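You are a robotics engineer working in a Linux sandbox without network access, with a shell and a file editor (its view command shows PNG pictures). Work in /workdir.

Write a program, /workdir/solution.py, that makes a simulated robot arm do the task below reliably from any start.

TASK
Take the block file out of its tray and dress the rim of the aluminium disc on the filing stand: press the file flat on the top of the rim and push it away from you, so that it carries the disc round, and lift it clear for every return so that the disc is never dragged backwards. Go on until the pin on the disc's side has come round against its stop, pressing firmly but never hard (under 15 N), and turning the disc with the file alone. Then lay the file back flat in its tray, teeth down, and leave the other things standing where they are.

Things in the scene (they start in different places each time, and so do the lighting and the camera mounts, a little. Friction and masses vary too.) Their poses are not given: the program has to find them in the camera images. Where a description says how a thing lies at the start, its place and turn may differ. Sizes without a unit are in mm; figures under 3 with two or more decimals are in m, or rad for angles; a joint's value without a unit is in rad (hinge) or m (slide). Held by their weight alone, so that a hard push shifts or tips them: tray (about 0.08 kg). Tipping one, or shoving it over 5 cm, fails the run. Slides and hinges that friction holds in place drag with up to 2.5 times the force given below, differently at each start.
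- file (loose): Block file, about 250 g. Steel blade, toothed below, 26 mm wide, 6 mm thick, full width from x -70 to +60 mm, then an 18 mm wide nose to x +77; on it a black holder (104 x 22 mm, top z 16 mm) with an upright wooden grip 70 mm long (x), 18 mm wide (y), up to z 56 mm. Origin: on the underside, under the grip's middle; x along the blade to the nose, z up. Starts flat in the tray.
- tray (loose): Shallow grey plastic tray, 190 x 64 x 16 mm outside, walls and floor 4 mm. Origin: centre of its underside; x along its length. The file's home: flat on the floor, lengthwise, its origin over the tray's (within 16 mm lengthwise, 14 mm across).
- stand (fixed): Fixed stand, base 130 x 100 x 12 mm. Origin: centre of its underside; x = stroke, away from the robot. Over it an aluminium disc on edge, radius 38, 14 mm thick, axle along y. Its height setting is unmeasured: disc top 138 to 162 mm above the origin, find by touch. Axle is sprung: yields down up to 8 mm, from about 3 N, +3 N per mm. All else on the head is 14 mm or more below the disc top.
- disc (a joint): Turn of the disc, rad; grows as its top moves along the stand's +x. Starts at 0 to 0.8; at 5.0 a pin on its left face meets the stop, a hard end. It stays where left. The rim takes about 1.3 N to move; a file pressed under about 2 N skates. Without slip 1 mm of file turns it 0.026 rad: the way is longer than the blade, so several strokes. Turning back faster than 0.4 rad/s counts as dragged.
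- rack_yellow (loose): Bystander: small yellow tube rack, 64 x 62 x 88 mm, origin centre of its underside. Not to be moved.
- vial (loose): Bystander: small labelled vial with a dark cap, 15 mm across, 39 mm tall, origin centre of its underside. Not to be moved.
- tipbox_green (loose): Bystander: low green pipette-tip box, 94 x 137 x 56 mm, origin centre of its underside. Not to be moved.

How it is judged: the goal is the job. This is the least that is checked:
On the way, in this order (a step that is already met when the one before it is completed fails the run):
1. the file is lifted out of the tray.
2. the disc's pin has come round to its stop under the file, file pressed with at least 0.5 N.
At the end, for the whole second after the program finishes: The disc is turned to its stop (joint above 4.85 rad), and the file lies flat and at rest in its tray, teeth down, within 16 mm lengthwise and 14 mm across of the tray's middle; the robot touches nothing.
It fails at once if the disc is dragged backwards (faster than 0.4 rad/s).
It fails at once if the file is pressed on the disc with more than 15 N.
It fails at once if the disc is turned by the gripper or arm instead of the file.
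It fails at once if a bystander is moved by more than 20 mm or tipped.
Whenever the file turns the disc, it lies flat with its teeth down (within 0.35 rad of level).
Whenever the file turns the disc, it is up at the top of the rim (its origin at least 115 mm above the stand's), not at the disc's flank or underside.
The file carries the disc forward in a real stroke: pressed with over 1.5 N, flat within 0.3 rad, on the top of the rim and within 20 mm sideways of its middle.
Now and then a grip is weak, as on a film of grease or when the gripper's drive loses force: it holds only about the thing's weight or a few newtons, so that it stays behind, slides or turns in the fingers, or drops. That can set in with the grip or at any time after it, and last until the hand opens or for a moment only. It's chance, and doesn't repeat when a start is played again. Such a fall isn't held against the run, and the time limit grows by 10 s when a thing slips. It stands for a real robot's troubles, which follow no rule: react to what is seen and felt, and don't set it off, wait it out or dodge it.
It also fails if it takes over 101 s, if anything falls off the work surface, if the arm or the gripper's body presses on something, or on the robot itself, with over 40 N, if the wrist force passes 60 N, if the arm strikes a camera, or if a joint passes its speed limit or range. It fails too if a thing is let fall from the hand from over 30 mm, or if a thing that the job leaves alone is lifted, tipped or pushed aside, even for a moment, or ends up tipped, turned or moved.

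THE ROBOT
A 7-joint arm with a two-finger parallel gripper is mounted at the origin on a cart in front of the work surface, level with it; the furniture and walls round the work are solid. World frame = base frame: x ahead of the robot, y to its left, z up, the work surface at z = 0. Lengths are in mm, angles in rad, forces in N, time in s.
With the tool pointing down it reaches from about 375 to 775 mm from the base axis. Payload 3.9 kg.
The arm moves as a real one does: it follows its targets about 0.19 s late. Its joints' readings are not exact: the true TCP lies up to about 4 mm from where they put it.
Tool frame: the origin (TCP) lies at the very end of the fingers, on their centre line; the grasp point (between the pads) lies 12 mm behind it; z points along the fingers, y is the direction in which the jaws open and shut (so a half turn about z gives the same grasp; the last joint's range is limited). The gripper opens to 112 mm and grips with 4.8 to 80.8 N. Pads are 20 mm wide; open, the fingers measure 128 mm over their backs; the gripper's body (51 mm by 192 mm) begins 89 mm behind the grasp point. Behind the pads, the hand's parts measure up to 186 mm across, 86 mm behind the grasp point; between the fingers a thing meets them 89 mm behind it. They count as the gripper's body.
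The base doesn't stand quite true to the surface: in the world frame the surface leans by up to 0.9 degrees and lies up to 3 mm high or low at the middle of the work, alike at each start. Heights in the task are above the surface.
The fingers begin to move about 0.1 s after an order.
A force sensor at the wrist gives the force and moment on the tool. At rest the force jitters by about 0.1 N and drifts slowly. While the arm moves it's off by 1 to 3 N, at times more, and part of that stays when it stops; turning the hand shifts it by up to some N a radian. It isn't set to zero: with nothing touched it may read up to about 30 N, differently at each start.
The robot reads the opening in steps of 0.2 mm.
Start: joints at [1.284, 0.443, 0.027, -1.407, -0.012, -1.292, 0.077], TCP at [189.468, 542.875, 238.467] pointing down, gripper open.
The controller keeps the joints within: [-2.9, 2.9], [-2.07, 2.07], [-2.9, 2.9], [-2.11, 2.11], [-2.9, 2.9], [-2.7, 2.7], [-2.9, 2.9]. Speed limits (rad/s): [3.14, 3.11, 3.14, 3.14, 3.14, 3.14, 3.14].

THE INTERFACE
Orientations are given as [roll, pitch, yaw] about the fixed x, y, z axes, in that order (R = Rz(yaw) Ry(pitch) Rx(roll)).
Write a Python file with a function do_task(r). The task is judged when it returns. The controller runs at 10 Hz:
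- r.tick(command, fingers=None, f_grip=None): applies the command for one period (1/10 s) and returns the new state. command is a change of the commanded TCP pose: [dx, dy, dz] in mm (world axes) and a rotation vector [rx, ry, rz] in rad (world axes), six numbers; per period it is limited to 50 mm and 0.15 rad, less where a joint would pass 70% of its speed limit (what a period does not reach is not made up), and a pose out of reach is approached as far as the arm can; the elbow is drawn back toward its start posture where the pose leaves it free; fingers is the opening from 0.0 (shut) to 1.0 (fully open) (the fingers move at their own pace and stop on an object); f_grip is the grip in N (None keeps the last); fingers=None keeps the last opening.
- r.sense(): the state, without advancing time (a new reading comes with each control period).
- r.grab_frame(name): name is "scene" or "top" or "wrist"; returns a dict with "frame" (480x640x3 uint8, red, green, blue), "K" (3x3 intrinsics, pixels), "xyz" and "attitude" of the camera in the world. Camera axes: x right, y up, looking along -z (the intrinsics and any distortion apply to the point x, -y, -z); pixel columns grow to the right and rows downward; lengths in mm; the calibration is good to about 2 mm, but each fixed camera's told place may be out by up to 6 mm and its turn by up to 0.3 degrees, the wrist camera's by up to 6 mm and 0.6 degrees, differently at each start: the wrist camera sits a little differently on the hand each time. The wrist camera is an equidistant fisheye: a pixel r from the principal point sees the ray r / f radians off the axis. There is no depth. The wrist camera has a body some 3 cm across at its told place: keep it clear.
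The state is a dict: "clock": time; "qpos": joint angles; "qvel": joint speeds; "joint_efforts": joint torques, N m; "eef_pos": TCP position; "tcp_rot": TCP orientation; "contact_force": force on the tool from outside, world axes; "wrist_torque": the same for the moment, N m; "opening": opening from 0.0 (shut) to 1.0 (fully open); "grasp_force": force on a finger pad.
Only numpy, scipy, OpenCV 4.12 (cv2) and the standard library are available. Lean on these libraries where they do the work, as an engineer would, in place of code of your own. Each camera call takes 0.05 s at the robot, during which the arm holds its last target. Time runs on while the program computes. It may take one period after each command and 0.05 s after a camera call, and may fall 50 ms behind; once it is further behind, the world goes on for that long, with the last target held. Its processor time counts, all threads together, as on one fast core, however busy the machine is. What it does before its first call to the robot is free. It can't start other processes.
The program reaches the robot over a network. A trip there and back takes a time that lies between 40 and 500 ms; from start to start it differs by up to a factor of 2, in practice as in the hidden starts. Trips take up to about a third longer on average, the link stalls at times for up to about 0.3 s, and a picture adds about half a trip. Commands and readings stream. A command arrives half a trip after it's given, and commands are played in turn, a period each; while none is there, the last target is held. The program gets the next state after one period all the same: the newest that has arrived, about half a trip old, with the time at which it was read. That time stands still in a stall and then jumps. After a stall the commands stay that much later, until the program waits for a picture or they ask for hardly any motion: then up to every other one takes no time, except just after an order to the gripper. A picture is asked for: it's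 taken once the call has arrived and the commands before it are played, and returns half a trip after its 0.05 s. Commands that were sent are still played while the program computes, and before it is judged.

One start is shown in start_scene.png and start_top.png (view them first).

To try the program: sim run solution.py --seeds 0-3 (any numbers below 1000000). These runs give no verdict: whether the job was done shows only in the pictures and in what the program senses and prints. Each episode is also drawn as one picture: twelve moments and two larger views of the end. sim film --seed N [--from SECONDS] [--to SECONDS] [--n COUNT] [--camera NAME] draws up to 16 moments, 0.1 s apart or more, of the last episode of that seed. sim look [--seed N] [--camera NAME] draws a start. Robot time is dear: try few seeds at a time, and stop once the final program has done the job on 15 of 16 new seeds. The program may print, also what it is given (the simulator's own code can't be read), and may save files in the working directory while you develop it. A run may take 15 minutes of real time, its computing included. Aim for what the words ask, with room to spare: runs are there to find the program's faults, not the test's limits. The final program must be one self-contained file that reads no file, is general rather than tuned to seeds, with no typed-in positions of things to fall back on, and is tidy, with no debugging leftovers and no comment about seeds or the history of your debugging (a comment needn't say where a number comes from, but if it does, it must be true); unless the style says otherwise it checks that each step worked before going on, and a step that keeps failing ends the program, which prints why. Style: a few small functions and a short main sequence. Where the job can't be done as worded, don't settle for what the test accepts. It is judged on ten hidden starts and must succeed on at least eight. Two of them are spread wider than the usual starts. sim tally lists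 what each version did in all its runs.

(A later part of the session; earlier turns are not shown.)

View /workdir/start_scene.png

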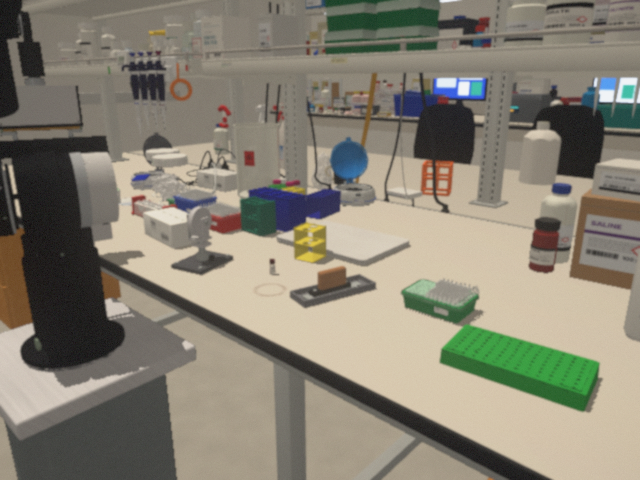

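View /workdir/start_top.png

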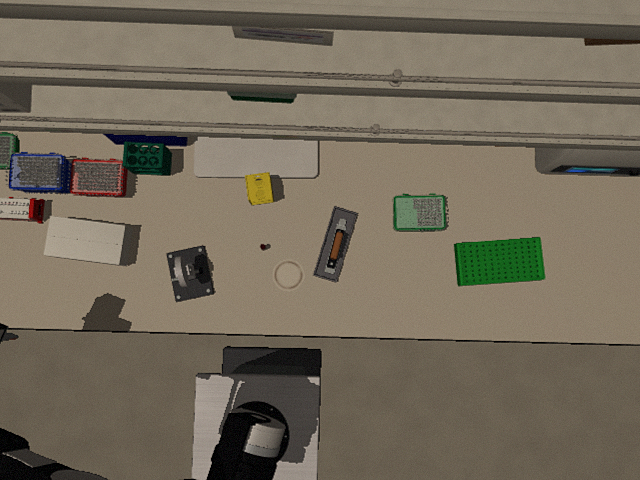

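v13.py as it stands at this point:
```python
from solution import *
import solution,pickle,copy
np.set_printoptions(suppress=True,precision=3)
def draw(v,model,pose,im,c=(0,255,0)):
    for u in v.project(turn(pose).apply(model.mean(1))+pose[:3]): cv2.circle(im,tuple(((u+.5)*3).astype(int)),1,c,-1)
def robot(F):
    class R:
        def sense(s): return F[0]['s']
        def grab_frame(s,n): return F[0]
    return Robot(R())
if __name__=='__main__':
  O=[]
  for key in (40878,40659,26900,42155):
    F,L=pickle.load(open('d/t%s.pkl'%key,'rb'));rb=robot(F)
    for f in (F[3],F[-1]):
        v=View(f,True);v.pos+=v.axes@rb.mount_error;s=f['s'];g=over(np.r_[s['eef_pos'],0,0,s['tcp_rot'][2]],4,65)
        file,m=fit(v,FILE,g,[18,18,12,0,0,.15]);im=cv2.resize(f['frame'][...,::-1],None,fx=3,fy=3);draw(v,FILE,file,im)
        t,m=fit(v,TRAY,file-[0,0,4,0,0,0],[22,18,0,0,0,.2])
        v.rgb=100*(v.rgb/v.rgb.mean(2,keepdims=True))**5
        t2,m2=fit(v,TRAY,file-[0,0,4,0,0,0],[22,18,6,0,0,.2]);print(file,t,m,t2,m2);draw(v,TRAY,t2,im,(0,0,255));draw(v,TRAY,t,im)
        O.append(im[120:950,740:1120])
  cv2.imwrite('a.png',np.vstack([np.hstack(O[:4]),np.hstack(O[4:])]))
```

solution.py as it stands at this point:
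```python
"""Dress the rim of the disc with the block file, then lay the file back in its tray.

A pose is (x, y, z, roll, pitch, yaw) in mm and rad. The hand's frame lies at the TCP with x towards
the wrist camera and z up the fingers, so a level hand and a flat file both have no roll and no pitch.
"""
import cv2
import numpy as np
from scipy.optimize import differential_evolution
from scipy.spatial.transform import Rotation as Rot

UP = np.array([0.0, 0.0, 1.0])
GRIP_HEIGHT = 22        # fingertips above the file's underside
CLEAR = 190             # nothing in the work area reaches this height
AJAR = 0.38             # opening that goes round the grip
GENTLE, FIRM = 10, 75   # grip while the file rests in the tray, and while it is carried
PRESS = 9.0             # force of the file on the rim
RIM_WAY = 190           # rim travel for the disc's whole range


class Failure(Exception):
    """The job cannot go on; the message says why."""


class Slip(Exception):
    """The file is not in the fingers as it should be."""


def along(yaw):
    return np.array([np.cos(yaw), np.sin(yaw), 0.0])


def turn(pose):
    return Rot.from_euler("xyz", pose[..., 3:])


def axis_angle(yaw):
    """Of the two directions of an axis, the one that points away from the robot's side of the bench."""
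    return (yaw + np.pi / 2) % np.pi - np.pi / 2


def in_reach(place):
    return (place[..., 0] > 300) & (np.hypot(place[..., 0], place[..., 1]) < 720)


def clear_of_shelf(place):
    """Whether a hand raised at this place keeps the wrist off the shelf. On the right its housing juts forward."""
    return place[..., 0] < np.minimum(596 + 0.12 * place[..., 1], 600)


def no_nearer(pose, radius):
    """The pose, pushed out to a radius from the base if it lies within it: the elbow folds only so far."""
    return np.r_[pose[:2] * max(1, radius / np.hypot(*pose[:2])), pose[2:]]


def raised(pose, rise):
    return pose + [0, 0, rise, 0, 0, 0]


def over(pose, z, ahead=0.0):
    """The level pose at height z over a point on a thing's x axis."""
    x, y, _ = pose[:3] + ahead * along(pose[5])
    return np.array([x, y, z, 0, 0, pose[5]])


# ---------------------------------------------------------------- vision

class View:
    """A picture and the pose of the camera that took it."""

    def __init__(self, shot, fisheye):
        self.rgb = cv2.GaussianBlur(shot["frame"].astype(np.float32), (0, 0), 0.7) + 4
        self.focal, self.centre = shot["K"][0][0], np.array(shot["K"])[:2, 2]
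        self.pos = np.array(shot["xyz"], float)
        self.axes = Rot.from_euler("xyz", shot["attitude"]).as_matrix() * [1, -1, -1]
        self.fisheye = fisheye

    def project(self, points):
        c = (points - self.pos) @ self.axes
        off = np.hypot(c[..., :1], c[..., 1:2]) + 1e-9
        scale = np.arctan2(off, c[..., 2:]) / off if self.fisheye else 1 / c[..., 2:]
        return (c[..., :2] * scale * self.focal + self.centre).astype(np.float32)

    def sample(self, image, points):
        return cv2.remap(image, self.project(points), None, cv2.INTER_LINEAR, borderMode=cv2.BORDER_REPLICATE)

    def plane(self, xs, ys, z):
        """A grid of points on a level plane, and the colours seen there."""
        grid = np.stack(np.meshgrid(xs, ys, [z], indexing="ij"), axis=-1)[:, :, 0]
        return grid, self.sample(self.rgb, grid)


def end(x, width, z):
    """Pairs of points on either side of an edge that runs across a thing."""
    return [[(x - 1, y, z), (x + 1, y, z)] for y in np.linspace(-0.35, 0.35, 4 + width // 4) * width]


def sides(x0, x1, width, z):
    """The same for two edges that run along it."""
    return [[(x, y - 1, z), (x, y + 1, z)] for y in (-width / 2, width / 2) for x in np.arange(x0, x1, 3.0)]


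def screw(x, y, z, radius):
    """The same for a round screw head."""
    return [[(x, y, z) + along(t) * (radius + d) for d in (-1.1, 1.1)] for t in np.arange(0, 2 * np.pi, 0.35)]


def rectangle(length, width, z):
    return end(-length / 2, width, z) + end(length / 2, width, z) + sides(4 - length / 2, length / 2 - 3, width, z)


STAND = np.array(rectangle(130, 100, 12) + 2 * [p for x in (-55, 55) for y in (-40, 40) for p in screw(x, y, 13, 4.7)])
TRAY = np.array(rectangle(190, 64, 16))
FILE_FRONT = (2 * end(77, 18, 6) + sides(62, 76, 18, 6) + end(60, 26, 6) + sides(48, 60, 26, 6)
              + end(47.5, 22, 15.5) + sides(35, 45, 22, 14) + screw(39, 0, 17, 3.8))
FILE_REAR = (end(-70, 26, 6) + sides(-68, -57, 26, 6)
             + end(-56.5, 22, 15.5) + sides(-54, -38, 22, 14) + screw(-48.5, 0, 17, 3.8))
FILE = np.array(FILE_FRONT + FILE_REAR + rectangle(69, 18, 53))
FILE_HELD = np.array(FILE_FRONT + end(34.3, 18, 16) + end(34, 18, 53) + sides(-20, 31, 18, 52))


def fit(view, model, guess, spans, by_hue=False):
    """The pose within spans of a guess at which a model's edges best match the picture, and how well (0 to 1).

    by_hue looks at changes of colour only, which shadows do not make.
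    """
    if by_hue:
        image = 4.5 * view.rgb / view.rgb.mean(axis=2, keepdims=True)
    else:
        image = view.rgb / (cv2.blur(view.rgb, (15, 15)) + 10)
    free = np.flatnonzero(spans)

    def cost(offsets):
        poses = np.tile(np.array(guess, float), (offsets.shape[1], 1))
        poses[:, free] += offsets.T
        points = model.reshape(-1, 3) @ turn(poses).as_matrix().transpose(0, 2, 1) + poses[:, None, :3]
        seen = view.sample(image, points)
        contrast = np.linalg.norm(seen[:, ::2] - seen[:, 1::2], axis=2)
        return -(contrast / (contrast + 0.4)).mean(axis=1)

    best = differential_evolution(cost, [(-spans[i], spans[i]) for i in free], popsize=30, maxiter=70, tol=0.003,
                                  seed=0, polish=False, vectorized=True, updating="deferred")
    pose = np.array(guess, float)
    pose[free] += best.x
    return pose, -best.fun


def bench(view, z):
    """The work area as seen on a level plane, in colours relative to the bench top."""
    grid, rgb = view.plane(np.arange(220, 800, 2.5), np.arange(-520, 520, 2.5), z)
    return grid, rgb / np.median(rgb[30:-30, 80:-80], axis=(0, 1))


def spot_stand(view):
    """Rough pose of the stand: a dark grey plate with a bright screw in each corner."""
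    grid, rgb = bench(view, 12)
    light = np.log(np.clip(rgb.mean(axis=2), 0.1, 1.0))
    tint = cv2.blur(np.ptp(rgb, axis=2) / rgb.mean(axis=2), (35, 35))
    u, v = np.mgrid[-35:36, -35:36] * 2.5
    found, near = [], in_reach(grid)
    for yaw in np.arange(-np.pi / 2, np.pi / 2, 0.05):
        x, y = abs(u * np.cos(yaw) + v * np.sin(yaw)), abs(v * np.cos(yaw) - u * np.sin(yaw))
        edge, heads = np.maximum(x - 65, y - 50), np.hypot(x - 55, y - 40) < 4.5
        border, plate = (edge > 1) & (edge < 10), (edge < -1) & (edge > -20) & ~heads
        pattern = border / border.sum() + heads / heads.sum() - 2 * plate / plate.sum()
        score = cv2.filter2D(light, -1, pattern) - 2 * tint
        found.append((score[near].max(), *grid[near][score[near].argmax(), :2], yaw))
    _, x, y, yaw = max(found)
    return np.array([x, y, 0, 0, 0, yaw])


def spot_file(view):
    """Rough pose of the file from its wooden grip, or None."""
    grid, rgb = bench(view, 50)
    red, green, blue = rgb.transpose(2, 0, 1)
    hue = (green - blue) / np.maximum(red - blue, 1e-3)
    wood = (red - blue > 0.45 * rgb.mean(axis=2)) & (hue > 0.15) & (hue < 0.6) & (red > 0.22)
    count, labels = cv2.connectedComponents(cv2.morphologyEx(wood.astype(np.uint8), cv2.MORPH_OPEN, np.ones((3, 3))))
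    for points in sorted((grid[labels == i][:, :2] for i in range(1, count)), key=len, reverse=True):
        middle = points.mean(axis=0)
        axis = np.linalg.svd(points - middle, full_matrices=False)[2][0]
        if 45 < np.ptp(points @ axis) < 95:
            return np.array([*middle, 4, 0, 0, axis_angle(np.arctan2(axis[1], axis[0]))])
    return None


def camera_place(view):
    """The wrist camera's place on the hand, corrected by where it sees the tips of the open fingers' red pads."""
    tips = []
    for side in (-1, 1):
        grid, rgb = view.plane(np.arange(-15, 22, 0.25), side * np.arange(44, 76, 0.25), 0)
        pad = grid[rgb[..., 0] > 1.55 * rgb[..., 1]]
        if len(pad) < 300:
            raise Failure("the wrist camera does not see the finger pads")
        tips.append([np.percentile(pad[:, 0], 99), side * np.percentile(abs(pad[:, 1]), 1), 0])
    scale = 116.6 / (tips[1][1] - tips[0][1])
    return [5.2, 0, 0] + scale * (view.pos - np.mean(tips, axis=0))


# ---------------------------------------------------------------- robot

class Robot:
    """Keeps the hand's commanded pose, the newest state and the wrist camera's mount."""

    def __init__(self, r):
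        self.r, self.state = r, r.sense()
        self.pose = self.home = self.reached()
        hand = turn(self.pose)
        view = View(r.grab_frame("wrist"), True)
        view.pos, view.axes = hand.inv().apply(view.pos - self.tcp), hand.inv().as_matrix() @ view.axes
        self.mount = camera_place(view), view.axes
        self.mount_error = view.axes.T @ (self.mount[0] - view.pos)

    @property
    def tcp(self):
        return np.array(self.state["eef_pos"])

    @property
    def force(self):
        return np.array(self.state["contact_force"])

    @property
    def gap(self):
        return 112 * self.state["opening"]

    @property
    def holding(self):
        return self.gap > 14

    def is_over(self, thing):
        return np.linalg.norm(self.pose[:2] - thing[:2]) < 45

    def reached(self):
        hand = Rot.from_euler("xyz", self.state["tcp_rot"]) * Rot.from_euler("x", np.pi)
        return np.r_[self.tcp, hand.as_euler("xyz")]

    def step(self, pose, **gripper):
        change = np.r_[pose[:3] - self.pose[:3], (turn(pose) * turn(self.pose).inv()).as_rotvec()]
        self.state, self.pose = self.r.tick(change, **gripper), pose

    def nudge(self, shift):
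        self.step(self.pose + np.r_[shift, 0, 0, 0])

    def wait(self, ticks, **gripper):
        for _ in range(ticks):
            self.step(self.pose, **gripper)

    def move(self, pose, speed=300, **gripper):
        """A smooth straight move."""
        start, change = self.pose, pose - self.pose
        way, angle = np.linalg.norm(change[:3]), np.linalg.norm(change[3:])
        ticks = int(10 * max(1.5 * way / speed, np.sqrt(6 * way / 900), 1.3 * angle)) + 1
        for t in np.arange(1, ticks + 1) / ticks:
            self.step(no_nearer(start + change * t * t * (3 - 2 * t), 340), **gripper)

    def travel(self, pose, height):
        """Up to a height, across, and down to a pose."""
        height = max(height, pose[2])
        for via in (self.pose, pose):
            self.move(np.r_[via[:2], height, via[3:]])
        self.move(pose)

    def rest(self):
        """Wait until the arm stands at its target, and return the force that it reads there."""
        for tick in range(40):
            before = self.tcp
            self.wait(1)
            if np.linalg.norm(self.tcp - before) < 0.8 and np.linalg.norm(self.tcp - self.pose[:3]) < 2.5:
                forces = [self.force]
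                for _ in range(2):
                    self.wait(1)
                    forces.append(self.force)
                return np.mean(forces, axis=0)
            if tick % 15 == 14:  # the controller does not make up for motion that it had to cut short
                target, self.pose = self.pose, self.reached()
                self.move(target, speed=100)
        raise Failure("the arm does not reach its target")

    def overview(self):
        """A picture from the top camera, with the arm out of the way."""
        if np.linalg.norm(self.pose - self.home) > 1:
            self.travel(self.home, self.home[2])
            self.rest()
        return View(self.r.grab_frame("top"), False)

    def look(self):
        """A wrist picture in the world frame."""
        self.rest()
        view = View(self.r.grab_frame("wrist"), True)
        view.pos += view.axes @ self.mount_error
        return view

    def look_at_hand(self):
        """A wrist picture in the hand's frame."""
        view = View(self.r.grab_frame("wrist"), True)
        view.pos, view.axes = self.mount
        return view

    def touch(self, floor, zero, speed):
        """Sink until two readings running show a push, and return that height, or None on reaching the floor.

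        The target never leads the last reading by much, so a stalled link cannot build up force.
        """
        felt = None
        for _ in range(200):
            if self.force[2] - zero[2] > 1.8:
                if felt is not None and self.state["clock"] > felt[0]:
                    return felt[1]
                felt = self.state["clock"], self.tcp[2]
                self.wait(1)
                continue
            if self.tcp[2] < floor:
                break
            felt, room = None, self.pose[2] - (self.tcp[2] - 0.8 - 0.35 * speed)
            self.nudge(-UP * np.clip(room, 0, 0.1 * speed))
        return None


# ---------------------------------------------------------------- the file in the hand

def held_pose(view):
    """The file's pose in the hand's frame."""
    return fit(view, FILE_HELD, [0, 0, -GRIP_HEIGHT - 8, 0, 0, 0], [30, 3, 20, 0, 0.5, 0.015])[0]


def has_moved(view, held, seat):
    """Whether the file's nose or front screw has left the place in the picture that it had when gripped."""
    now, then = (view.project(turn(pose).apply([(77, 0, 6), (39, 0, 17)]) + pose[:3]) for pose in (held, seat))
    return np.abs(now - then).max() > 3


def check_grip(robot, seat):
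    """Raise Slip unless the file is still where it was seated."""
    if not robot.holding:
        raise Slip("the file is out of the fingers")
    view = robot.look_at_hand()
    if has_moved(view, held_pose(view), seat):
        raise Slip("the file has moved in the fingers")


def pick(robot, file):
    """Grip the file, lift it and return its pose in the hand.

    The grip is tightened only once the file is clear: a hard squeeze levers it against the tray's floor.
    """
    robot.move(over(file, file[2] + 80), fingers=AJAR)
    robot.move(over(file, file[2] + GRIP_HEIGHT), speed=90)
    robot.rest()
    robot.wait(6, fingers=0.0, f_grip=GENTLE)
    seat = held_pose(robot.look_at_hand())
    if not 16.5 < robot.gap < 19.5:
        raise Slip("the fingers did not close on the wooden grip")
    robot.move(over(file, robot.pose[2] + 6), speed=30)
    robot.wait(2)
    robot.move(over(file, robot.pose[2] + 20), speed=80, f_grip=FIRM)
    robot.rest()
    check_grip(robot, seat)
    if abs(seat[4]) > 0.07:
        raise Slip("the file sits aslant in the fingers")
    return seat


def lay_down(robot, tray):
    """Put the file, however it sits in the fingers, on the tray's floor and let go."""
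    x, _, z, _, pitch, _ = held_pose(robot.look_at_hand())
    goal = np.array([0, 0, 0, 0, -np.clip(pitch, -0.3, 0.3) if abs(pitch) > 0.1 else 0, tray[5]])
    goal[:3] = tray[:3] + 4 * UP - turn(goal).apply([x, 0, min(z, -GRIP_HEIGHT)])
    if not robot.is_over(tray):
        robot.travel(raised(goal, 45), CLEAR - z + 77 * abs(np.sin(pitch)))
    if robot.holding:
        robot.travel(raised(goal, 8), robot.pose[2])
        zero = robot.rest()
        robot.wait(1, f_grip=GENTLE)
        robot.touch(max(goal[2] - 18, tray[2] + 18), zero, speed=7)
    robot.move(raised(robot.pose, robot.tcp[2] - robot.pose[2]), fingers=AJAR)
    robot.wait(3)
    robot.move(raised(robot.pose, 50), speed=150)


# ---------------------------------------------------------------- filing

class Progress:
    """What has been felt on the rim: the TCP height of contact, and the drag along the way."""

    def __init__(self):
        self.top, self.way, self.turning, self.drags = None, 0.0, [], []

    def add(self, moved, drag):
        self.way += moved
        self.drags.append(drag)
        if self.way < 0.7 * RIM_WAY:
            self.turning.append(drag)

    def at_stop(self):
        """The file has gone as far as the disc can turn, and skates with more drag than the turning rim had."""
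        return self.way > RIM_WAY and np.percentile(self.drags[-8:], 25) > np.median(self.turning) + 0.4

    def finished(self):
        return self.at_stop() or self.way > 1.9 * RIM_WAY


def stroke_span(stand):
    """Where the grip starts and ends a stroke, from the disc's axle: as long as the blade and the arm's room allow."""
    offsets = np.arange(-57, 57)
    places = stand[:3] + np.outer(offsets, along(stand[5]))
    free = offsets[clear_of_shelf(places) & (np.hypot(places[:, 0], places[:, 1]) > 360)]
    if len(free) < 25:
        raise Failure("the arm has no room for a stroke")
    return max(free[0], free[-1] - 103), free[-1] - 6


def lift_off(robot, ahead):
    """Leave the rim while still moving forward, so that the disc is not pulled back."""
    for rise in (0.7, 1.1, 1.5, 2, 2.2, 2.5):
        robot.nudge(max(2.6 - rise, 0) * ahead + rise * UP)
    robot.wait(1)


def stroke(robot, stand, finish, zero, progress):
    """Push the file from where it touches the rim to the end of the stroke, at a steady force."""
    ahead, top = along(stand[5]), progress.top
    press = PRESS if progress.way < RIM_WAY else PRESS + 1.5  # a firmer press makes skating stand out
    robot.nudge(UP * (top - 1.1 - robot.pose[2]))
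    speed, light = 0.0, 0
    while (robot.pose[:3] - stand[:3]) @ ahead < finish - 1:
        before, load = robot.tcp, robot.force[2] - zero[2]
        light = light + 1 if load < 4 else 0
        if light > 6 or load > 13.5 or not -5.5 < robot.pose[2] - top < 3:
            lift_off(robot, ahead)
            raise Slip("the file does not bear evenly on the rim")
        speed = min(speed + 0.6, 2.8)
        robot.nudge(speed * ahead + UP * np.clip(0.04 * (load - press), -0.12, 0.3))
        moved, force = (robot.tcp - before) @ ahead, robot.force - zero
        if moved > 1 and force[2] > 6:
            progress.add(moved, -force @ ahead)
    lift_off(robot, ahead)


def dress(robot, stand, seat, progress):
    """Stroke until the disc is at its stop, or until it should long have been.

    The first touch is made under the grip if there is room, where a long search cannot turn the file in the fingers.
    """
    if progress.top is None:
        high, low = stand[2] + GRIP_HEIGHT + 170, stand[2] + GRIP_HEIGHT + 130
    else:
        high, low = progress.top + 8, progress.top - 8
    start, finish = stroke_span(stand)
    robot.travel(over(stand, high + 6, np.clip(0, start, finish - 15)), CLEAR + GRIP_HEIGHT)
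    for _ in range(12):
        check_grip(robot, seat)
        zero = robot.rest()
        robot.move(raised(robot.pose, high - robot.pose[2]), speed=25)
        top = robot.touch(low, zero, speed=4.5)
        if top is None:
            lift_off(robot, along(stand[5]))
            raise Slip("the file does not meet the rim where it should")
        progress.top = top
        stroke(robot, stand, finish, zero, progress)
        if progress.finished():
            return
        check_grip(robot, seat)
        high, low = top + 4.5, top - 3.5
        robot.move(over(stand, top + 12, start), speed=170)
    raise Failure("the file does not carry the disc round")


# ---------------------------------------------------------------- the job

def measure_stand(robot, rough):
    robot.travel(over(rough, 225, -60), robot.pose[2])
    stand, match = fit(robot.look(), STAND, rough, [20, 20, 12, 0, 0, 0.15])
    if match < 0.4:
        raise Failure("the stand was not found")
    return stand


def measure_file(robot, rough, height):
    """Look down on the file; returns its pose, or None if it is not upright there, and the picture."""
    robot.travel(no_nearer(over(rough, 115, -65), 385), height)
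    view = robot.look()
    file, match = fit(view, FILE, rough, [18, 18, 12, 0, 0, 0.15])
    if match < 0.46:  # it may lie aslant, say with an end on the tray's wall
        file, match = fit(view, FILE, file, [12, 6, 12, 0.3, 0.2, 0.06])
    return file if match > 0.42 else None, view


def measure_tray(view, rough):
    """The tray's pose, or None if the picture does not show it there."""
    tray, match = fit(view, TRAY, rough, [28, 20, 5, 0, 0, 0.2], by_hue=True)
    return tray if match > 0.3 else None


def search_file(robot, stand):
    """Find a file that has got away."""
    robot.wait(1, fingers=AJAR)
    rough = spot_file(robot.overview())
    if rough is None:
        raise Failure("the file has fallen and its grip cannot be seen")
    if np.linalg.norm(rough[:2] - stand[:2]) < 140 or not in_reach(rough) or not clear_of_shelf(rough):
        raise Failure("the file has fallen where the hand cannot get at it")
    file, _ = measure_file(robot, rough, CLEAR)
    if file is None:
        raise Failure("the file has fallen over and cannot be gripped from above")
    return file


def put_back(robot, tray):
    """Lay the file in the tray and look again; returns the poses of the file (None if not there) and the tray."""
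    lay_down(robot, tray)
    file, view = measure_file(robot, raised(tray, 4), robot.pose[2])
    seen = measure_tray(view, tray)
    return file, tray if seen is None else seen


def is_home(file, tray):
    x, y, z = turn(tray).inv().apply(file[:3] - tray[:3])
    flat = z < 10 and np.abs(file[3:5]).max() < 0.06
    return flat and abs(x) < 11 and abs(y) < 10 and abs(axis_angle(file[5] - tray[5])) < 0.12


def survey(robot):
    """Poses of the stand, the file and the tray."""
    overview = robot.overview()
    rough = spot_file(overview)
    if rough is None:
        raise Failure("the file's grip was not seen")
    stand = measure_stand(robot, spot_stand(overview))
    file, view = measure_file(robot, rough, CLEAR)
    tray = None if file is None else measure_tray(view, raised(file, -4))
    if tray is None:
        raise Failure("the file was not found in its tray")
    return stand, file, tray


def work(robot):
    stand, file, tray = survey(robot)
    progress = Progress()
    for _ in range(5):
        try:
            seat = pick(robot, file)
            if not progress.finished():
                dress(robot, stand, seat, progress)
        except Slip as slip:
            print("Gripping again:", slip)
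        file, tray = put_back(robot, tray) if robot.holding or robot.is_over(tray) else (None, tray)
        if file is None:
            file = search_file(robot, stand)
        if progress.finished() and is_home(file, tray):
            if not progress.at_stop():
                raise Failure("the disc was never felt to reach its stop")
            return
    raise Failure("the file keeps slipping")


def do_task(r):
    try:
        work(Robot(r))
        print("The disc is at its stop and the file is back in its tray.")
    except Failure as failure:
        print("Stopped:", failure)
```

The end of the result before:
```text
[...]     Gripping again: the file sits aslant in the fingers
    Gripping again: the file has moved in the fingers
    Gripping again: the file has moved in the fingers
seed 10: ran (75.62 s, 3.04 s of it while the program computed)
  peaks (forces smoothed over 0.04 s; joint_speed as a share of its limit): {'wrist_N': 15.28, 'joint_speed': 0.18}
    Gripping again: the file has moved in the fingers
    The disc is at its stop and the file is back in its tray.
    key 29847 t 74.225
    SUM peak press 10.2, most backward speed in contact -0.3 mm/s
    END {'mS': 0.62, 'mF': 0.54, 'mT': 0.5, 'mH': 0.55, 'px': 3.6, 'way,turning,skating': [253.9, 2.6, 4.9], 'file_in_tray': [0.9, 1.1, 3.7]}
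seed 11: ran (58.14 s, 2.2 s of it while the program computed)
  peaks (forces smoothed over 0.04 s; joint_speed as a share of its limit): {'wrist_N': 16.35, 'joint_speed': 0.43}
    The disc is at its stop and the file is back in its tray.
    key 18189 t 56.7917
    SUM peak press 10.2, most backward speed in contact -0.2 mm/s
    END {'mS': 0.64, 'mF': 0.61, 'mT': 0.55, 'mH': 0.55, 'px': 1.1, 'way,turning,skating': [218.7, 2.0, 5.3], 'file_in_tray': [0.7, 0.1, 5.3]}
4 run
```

```bash
cd /workdir; cat > cut.py <<'E'
def INJECT(s,k):
    if s.log and s.log[-1]['clock']>CUT: raise Failure('cut')
    return k
CUT=60
E
cat solution.py harness.py cut.py > dev.py; sim run dev.py --seeds 205 | grep -v -e drawn -e printed; cat > v15.py <<'E'
from v13 import *
import sys
O=[]
for key in sys.argv[1:]:
    F,L=pickle.load(open('d/t%s.pkl'%key,'rb'));rb=robot(F);row=[]
    for f in F[2:]:
        if f['name']!='wrist' or not .13<f['s']['opening']<.2: continue
        v=View(f,True);v.pos,v.axes=rb.mount;p,m=fit(v,FILE_HELD,[0,0,-30,0,0,0],[30,3,20,0,.5,.015])
        print(round(f['s']['clock'],1),p,round(m,2),v.project(turn(p).apply([(77,0,6),(39,0,17)])+p[:3]).ravel().round(1),round(f['s']['grasp_force']))
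        im=cv2.resize(f['frame'][...,::-1],None,fx=3,fy=3);im=(255*(im/255)**.7).astype(np.uint8);draw(v,FILE_HELD,p,im);row.append(im[380:1000,810:1020])
    row=(row+[0*row[0]]*9)[:9];O.append(np.hstack(row));print()
cv2.imwrite('a.png',np.vstack(O))
E
k=$(ls -t d/t*.pkl | head -1 | tr -dc 0-9); python3 v15.py $k 29847
```

View /workdir/a.png

```text
seed 205: ran (61.48 s, 2.52 s of it while the program computed)
  peaks (forces smoothed over 0.04 s; joint_speed as a share of its limit): {'wrist_N': 4.04, 'joint_speed': 0.22}
    Gripping again: the file has moved in the fingers
    Stopped: cut
    key 18076 t 60.0167
    SUM peak press 5.5, most backward speed in contact -0.5 mm/s
    END {'mS': 0.65, 'mF': 0.57, 'mT': 0.53, 'mH': 0.53, 'px': 8.1}
1 run
15.8 [  0.866   0.09  -25.495   0.     -0.059  -0.015] 0.56 [299.1 137.7 297.9 209. ] 10
17.9 [  1.582   0.042 -28.439   0.     -0.074  -0.011] 0.56 [299.  136.7 297.9 207.5] 31
22.2 [  2.377  -0.153 -26.832   0.     -0.1    -0.011] 0.55 [298.9 135.8 298.  207.8] 31
30.9 [ -3.993  -0.088 -23.238   0.     -0.021  -0.013] 0.55 [299.3 145.8 298.1 216.8] 31
31.3 [ -4.155   0.004 -24.972   0.     -0.028  -0.013] 0.54 [299.3 146.2 298.1 216.8] 31
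44.0 [  0.713  -0.012 -25.421   0.     -0.047  -0.012] 0.57 [299.  137.8 297.9 208.8] 10
46.1 [  1.155   0.029 -26.105   0.     -0.07   -0.012] 0.56 [298.9 137.4 297.8 208.8] 75
50.6 [  1.97    0.03  -24.085   0.     -0.088  -0.015] 0.55 [299.  136.2 297.7 208.9] 75
57.3 [  1.923  -0.152 -23.513   0.     -0.086  -0.015] 0.53 [299.3 136.2 298.  209. ] 75
58.5 [  1.726   0.035 -23.914   0.     -0.075  -0.014] 0.54 [299.  136.4 297.7 208.7] 75

12.9 [ -0.182  -0.488 -22.519   0.     -0.016  -0.   ] 0.57 [296.4 153.7 296.  222.9] 10
14.9 [  0.866  -0.475 -25.716   0.      0.      0.004] 0.58 [296.2 151.5 296.  219.2] 75
15.2 [  0.863  -0.447 -25.82    0.     -0.001   0.004] 0.59 [296.2 151.6 296.  219.2] 75
23.6 [ -0.937  -0.593 -21.981   0.      0.004  -0.001] 0.56 [296.8 154.8 296.3 223.5] 10
25.6 [ -0.591  -0.675 -18.902   0.      0.014   0.005] 0.57 [295.9 154.2 295.7 223.6] 75
29.5 [ -1.319  -0.454 -23.863   0.      0.001   0.001] 0.56 [296.4 155.4 296.1 223.6] 75
37.0 [ -1.509  -0.415 -24.44    0.      0.      0.   ] 0.55 [296.5 155.7 296.2 223.7] 75
38.3 [ -0.728  -0.678 -20.027   0.      0.016   0.002] 0.56 [296.4 154.3 296.1 223.4] 75
45.8 [ -1.329  -0.458 -24.358   0.     -0.001  -0.001] 0.57 [296.8 155.4 296.3 223.5] 75
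47.0 [ -0.589  -0.721 -21.425   0.     -0.006   0.003] 0.55 [296.3 154.3 296.1 223.5] 75
54.7 [ -1.528  -0.422 -24.452   0.      0.002  -0.001] 0.55 [296.8 155.7 296.3 223.7] 75
55.9 [ -0.788  -0.593 -21.41    0.      0.003   0.001] 0.57 [296.4 154.5 296.1 223.5] 75
63.5 [ -1.507  -0.387 -24.341   0.      0.002  -0.002] 0.55 [296.8 155.6 296.2 223.7] 75
```

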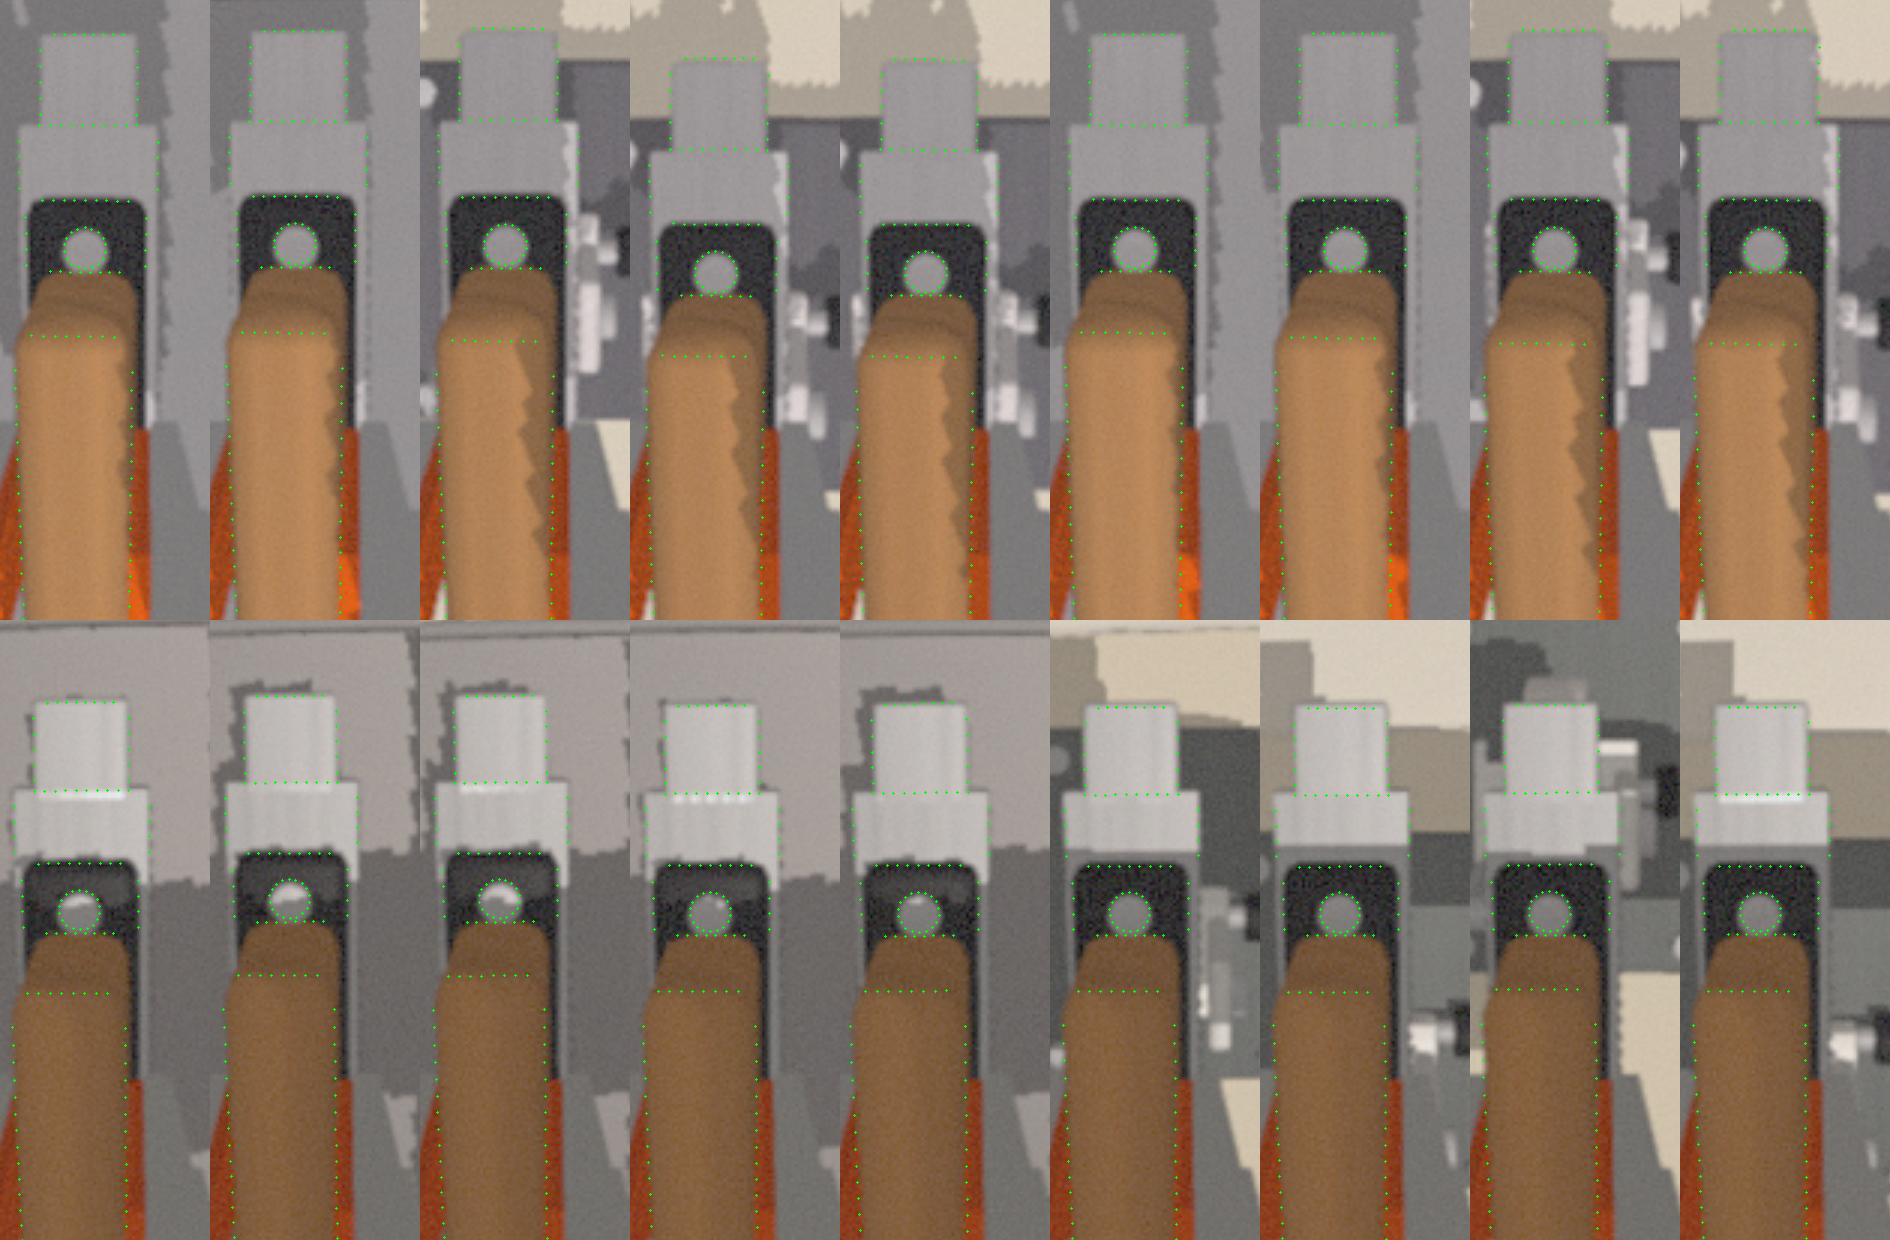

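```bash
cd /workdir; cat > e7.py <<'E'
exec(open('ed.py').read())
rep(" + end(34, 18, 53) + sides(-20"," + sides(-20")
rep("    return np.abs(now - then).max() > 3","    return (np.abs(now - then).max(axis=1) > (5, 3)).any()")
rep('''        raise Slip("the file is out of the fingers")
''','''        raise Slip("the file is out of the fingers")
    if robot.weak:
        raise Slip("the fingers have lost their force")
''')
rep('''    def is_over(''','''    @property
    def weak(self):
        return self.state["grasp_force"] < 0.7 * FIRM

    def is_over(''')
rep("if light > 6 or load","if robot.weak or light > 6 or load")
rep('"the file does not bear evenly on the rim"','"the file is not held firmly on the rim"')
between("def pick(","# ---------------------------------------------------------------- filing",'''def grip(robot, file):
    """Close the fingers gently on the file's grip and return its pose in the hand."""
    robot.move(over(file, file[2] + 80), fingers=AJAR)
    robot.move(over(file, file[2] + GRIP_HEIGHT), speed=100)
    robot.rest()
    robot.wait(6, fingers=0.0, f_grip=GENTLE)
    return held_pose(robot.look_at_hand())


def lift(robot, file, seat):
    """Lift the file, and tighten the grip only then: a hard squeeze would lever it against the tray's floor."""
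    if not 16.5 < robot.gap < 19.5:
        raise Slip("the fingers did not close on the wooden grip")
    robot.move(raised(robot.pose, 6), speed=30)
    robot.wait(2)
    robot.move(raised(robot.pose, 14), speed=80, f_grip=FIRM)
    robot.rest()
    check_grip(robot, seat)
    if abs(file[4]) > 0.04:
        raise Slip("the file lay aslant when it was gripped")


def lay_down(robot, tray, seat):
    """Put the file, however it sits in the fingers, on the tray's floor and let go."""
    view = robot.look_at_hand()
    held = held_pose(view)
    x, z, pitch = held[::2] if has_moved(view, held, seat) else (seat[0], -GRIP_HEIGHT, 0)
    goal = np.array([0, 0, 0, 0, -np.clip(pitch, -0.25, 0.25) if abs(pitch) > 0.2 else 0, tray[5]])
    goal[:3] = tray[:3] + 4 * UP - turn(goal).apply([x, 0, min(z, -GRIP_HEIGHT)])
    if not robot.is_over(tray):
        robot.travel(raised(goal, 45), CLEAR - z + 77 * abs(np.sin(pitch)))
    if robot.holding:  # never upwards from here: a file that has stayed behind would leave the fingers
        robot.travel(raised(goal, min(7, robot.pose[2] - goal[2])), robot.pose[2])
        zero = robot.rest()
        robot.wait(1, f_grip=GENTLE)
        robot.touch(max(goal[2] - 18, tray[2] + 18), zero, speed=7)
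    robot.move(raised(robot.pose, robot.tcp[2] - robot.pose[2]), fingers=AJAR)
    robot.wait(3)
    robot.move(raised(robot.pose, 50), speed=150)


''')
rep('''        try:
            seat = pick(robot, file)
''','''        seat = grip(robot, file)
        try:
            lift(robot, file, seat)
''')
rep("put_back(robot, tray)","put_back(robot, tray, seat)");rep("    lay_down(robot, tray)\n","    lay_down(robot, tray, seat)\n")
rep('''    for _ in range(12):
        check_grip(robot, seat)
''','''    check_grip(robot, seat)
    for _ in range(12):
''')
rep("top + 4.5, top - 3.5","top + 4, top - 3.5");rep("top + 12, start), speed=170","top + 11, start), speed=200")
rep("min(speed + 0.6, 2.8)","min(speed + 0.7, 3.2)")
rep("speed=300, **gripper","speed=380, **gripper")
save()
E
python3 e7.py; cat > v16.py <<'E'
from v13 import *
import glob
for fn in sorted(glob.glob('d/t*.pkl')):
    F,L=pickle.load(open(fn,'rb'));rb=robot(F);out=[];seat=None
    for f in F[2:]:
        if f['name']!='wrist' or not .13<f['s']['opening']<.2: continue
        v=View(f,True);v.pos,v.axes=rb.mount;p=held_pose(v);m=v.project(turn(p).apply([(77,0,6),(39,0,17)])+p[:3])
        if f['s']['grasp_force']<20 and f['s']['eef_pos'][2]<40: seat=m;out.append('|')
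        elif seat is not None: out.append('%.1f/%.1f(%.2f)'%(*np.abs(m-seat).max(1),p[4]))
    if out: print(fn[2:-4],*out)
E
python3 v16.py
```

```text
t11822 | 0.3/0.3(-0.06) 0.3/0.4(-0.05) 0.8/0.2(-0.05) 0.3/0.2(-0.04) 1.2/0.4(-0.06) 0.5/0.3(-0.04) 1.2/0.4(-0.07)
t13005 | 2.2/7.5(0.01) 2.1/7.9(-0.02) | 0.4/0.2(-0.05) 0.5/0.3(-0.08) 1.0/0.3(-0.09) 0.4/0.2(-0.07) 0.9/0.3(-0.08) 0.5/0.3(-0.07) 1.0/0.2(-0.08)
t14844 | 0.3/0.2(0.01) 0.2/0.1(0.03) 1.2/0.7(0.01) 0.9/0.3(0.03)
t16120 | 0.6/0.0(-0.00) 0.7/0.5(-0.05) 0.3/0.1(-0.04) 0.7/0.4(-0.00)
t17239 | 0.4/0.5(-0.01) | 0.4/0.2(0.00) 0.1/0.1(0.01) 0.1/0.2(0.01) 1.5/0.5(-0.08) 0.2/0.2(0.00) 1.4/0.5(-0.06) 0.2/0.1(-0.00)
t18076 | 1.1/1.6(-0.06) 2.0/1.2(-0.11) 8.0/7.8(-0.04) 7.9/8.1(-0.08) | 0.2/0.1(-0.05) 1.6/0.4(-0.12) 1.2/0.1(-0.07) 1.3/0.3(-0.09)
t18189 | 0.5/0.3(-0.06) 1.2/0.3(0.03) 0.9/0.5(0.05) 0.3/0.4(-0.03) 1.0/0.5(0.01) 0.8/0.2(0.02) 0.8/0.3(0.06)
t25018 | 0.2/0.2(0.02) 0.7/0.2(0.03) 52.3/36.7(0.49) | 0.6/1.8(-0.22) 0.6/1.7(-0.23) | 0.5/0.4(-0.04) 0.9/0.2(0.03) 1.3/0.3(0.06) 1.0/0.6(-0.04) 1.1/0.4(0.03) 1.0/0.6(-0.03) 1.0/0.4(0.04)
t26900 | 0.2/0.1(0.01) 1.0/1.3(-0.00) 0.3/1.0(-0.02) 0.4/1.1(-0.06) 0.3/1.1(-0.02) 0.5/1.1(-0.03) 2.5/0.9(-0.12)
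t28024 | 0.3/0.2(-0.03) 1.4/0.2(-0.06) 1.5/0.3(-0.04) 0.5/0.1(-0.02) 1.5/0.4(-0.05) 0.5/0.3(-0.03) 1.5/0.3(-0.05)
t29847 | 2.1/3.5(-0.01) 2.1/3.5(0.01) | 0.7/0.4(0.03) 0.5/0.2(0.03) 0.9/0.1(0.04) 0.5/0.2(-0.01) 0.6/0.1(0.02) 0.6/0.3(-0.02) 0.8/0.1(0.04) 0.5/0.2(-0.04) 0.8/0.1(0.05)
t35914 | 0.2/0.5(-0.01) 0.4/0.3(0.02) 0.8/0.2(-0.02) 1.2/0.2(-0.09) 0.9/0.2(0.02) 1.2/0.3(-0.06) 0.9/0.3(-0.02) 1.1/0.2(-0.09) 0.9/0.3(-0.03)
t40659 | 0.6/0.5(0.02) 0.9/0.4(-0.05) 0.5/0.4(-0.02) 0.4/0.3(0.02) 0.5/0.3(-0.04) 1.5/0.2(-0.08)
t40878 | 0.3/0.3(0.02) 0.6/0.2(0.04) 0.4/0.2(0.03) 0.3/0.2(0.04) 0.1/0.2(0.03) 0.9/0.3(0.04)
t41983 | 0.5/0.3(-0.03) 0.2/0.3(0.03) 1.6/0.8(0.02) 0.8/0.2(0.01)
t42155 | 0.5/0.3(-0.02) 0.6/0.2(0.03) 0.9/0.3(-0.01) 0.7/0.3(-0.02) 0.6/0.3(-0.02) 0.6/0.3(-0.03) 0.2/0.3(-0.00)
t42459 | 0.5/0.3(0.02) 1.9/0.3(-0.05) 2.1/0.2(-0.07) 1.1/0.2(-0.05) 2.0/0.1(-0.07) 1.0/0.2(-0.03) 1.9/0.1(-0.07)
t42853 | 0.1/0.0(-0.00) | 0.1/0.6(-0.01) 1.1/0.5(0.03) 0.9/0.5(-0.01) 0.8/0.4(-0.05) 2.2/0.5(-0.11) 0.3/0.4(0.00) 1.1/0.6(0.00)
t7617 | 0.3/0.1(-0.03) 0.5/0.1(-0.03) 1.1/0.5(-0.05) 0.8/0.1(-0.10) 1.3/0.6(-0.07) 0.8/0.1(-0.10) 1.1/0.5(-0.05)
t8293 | 0.2/0.3(-0.01) 0.3/0.5(-0.02) 1.1/0.4(-0.01) 0.8/0.3(-0.05) 1.0/0.5(-0.06) 0.8/0.3(-0.05) 0.9/0.3(-0.01) 0.7/0.4(-0.01) 1.0/0.4(-0.00)
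```

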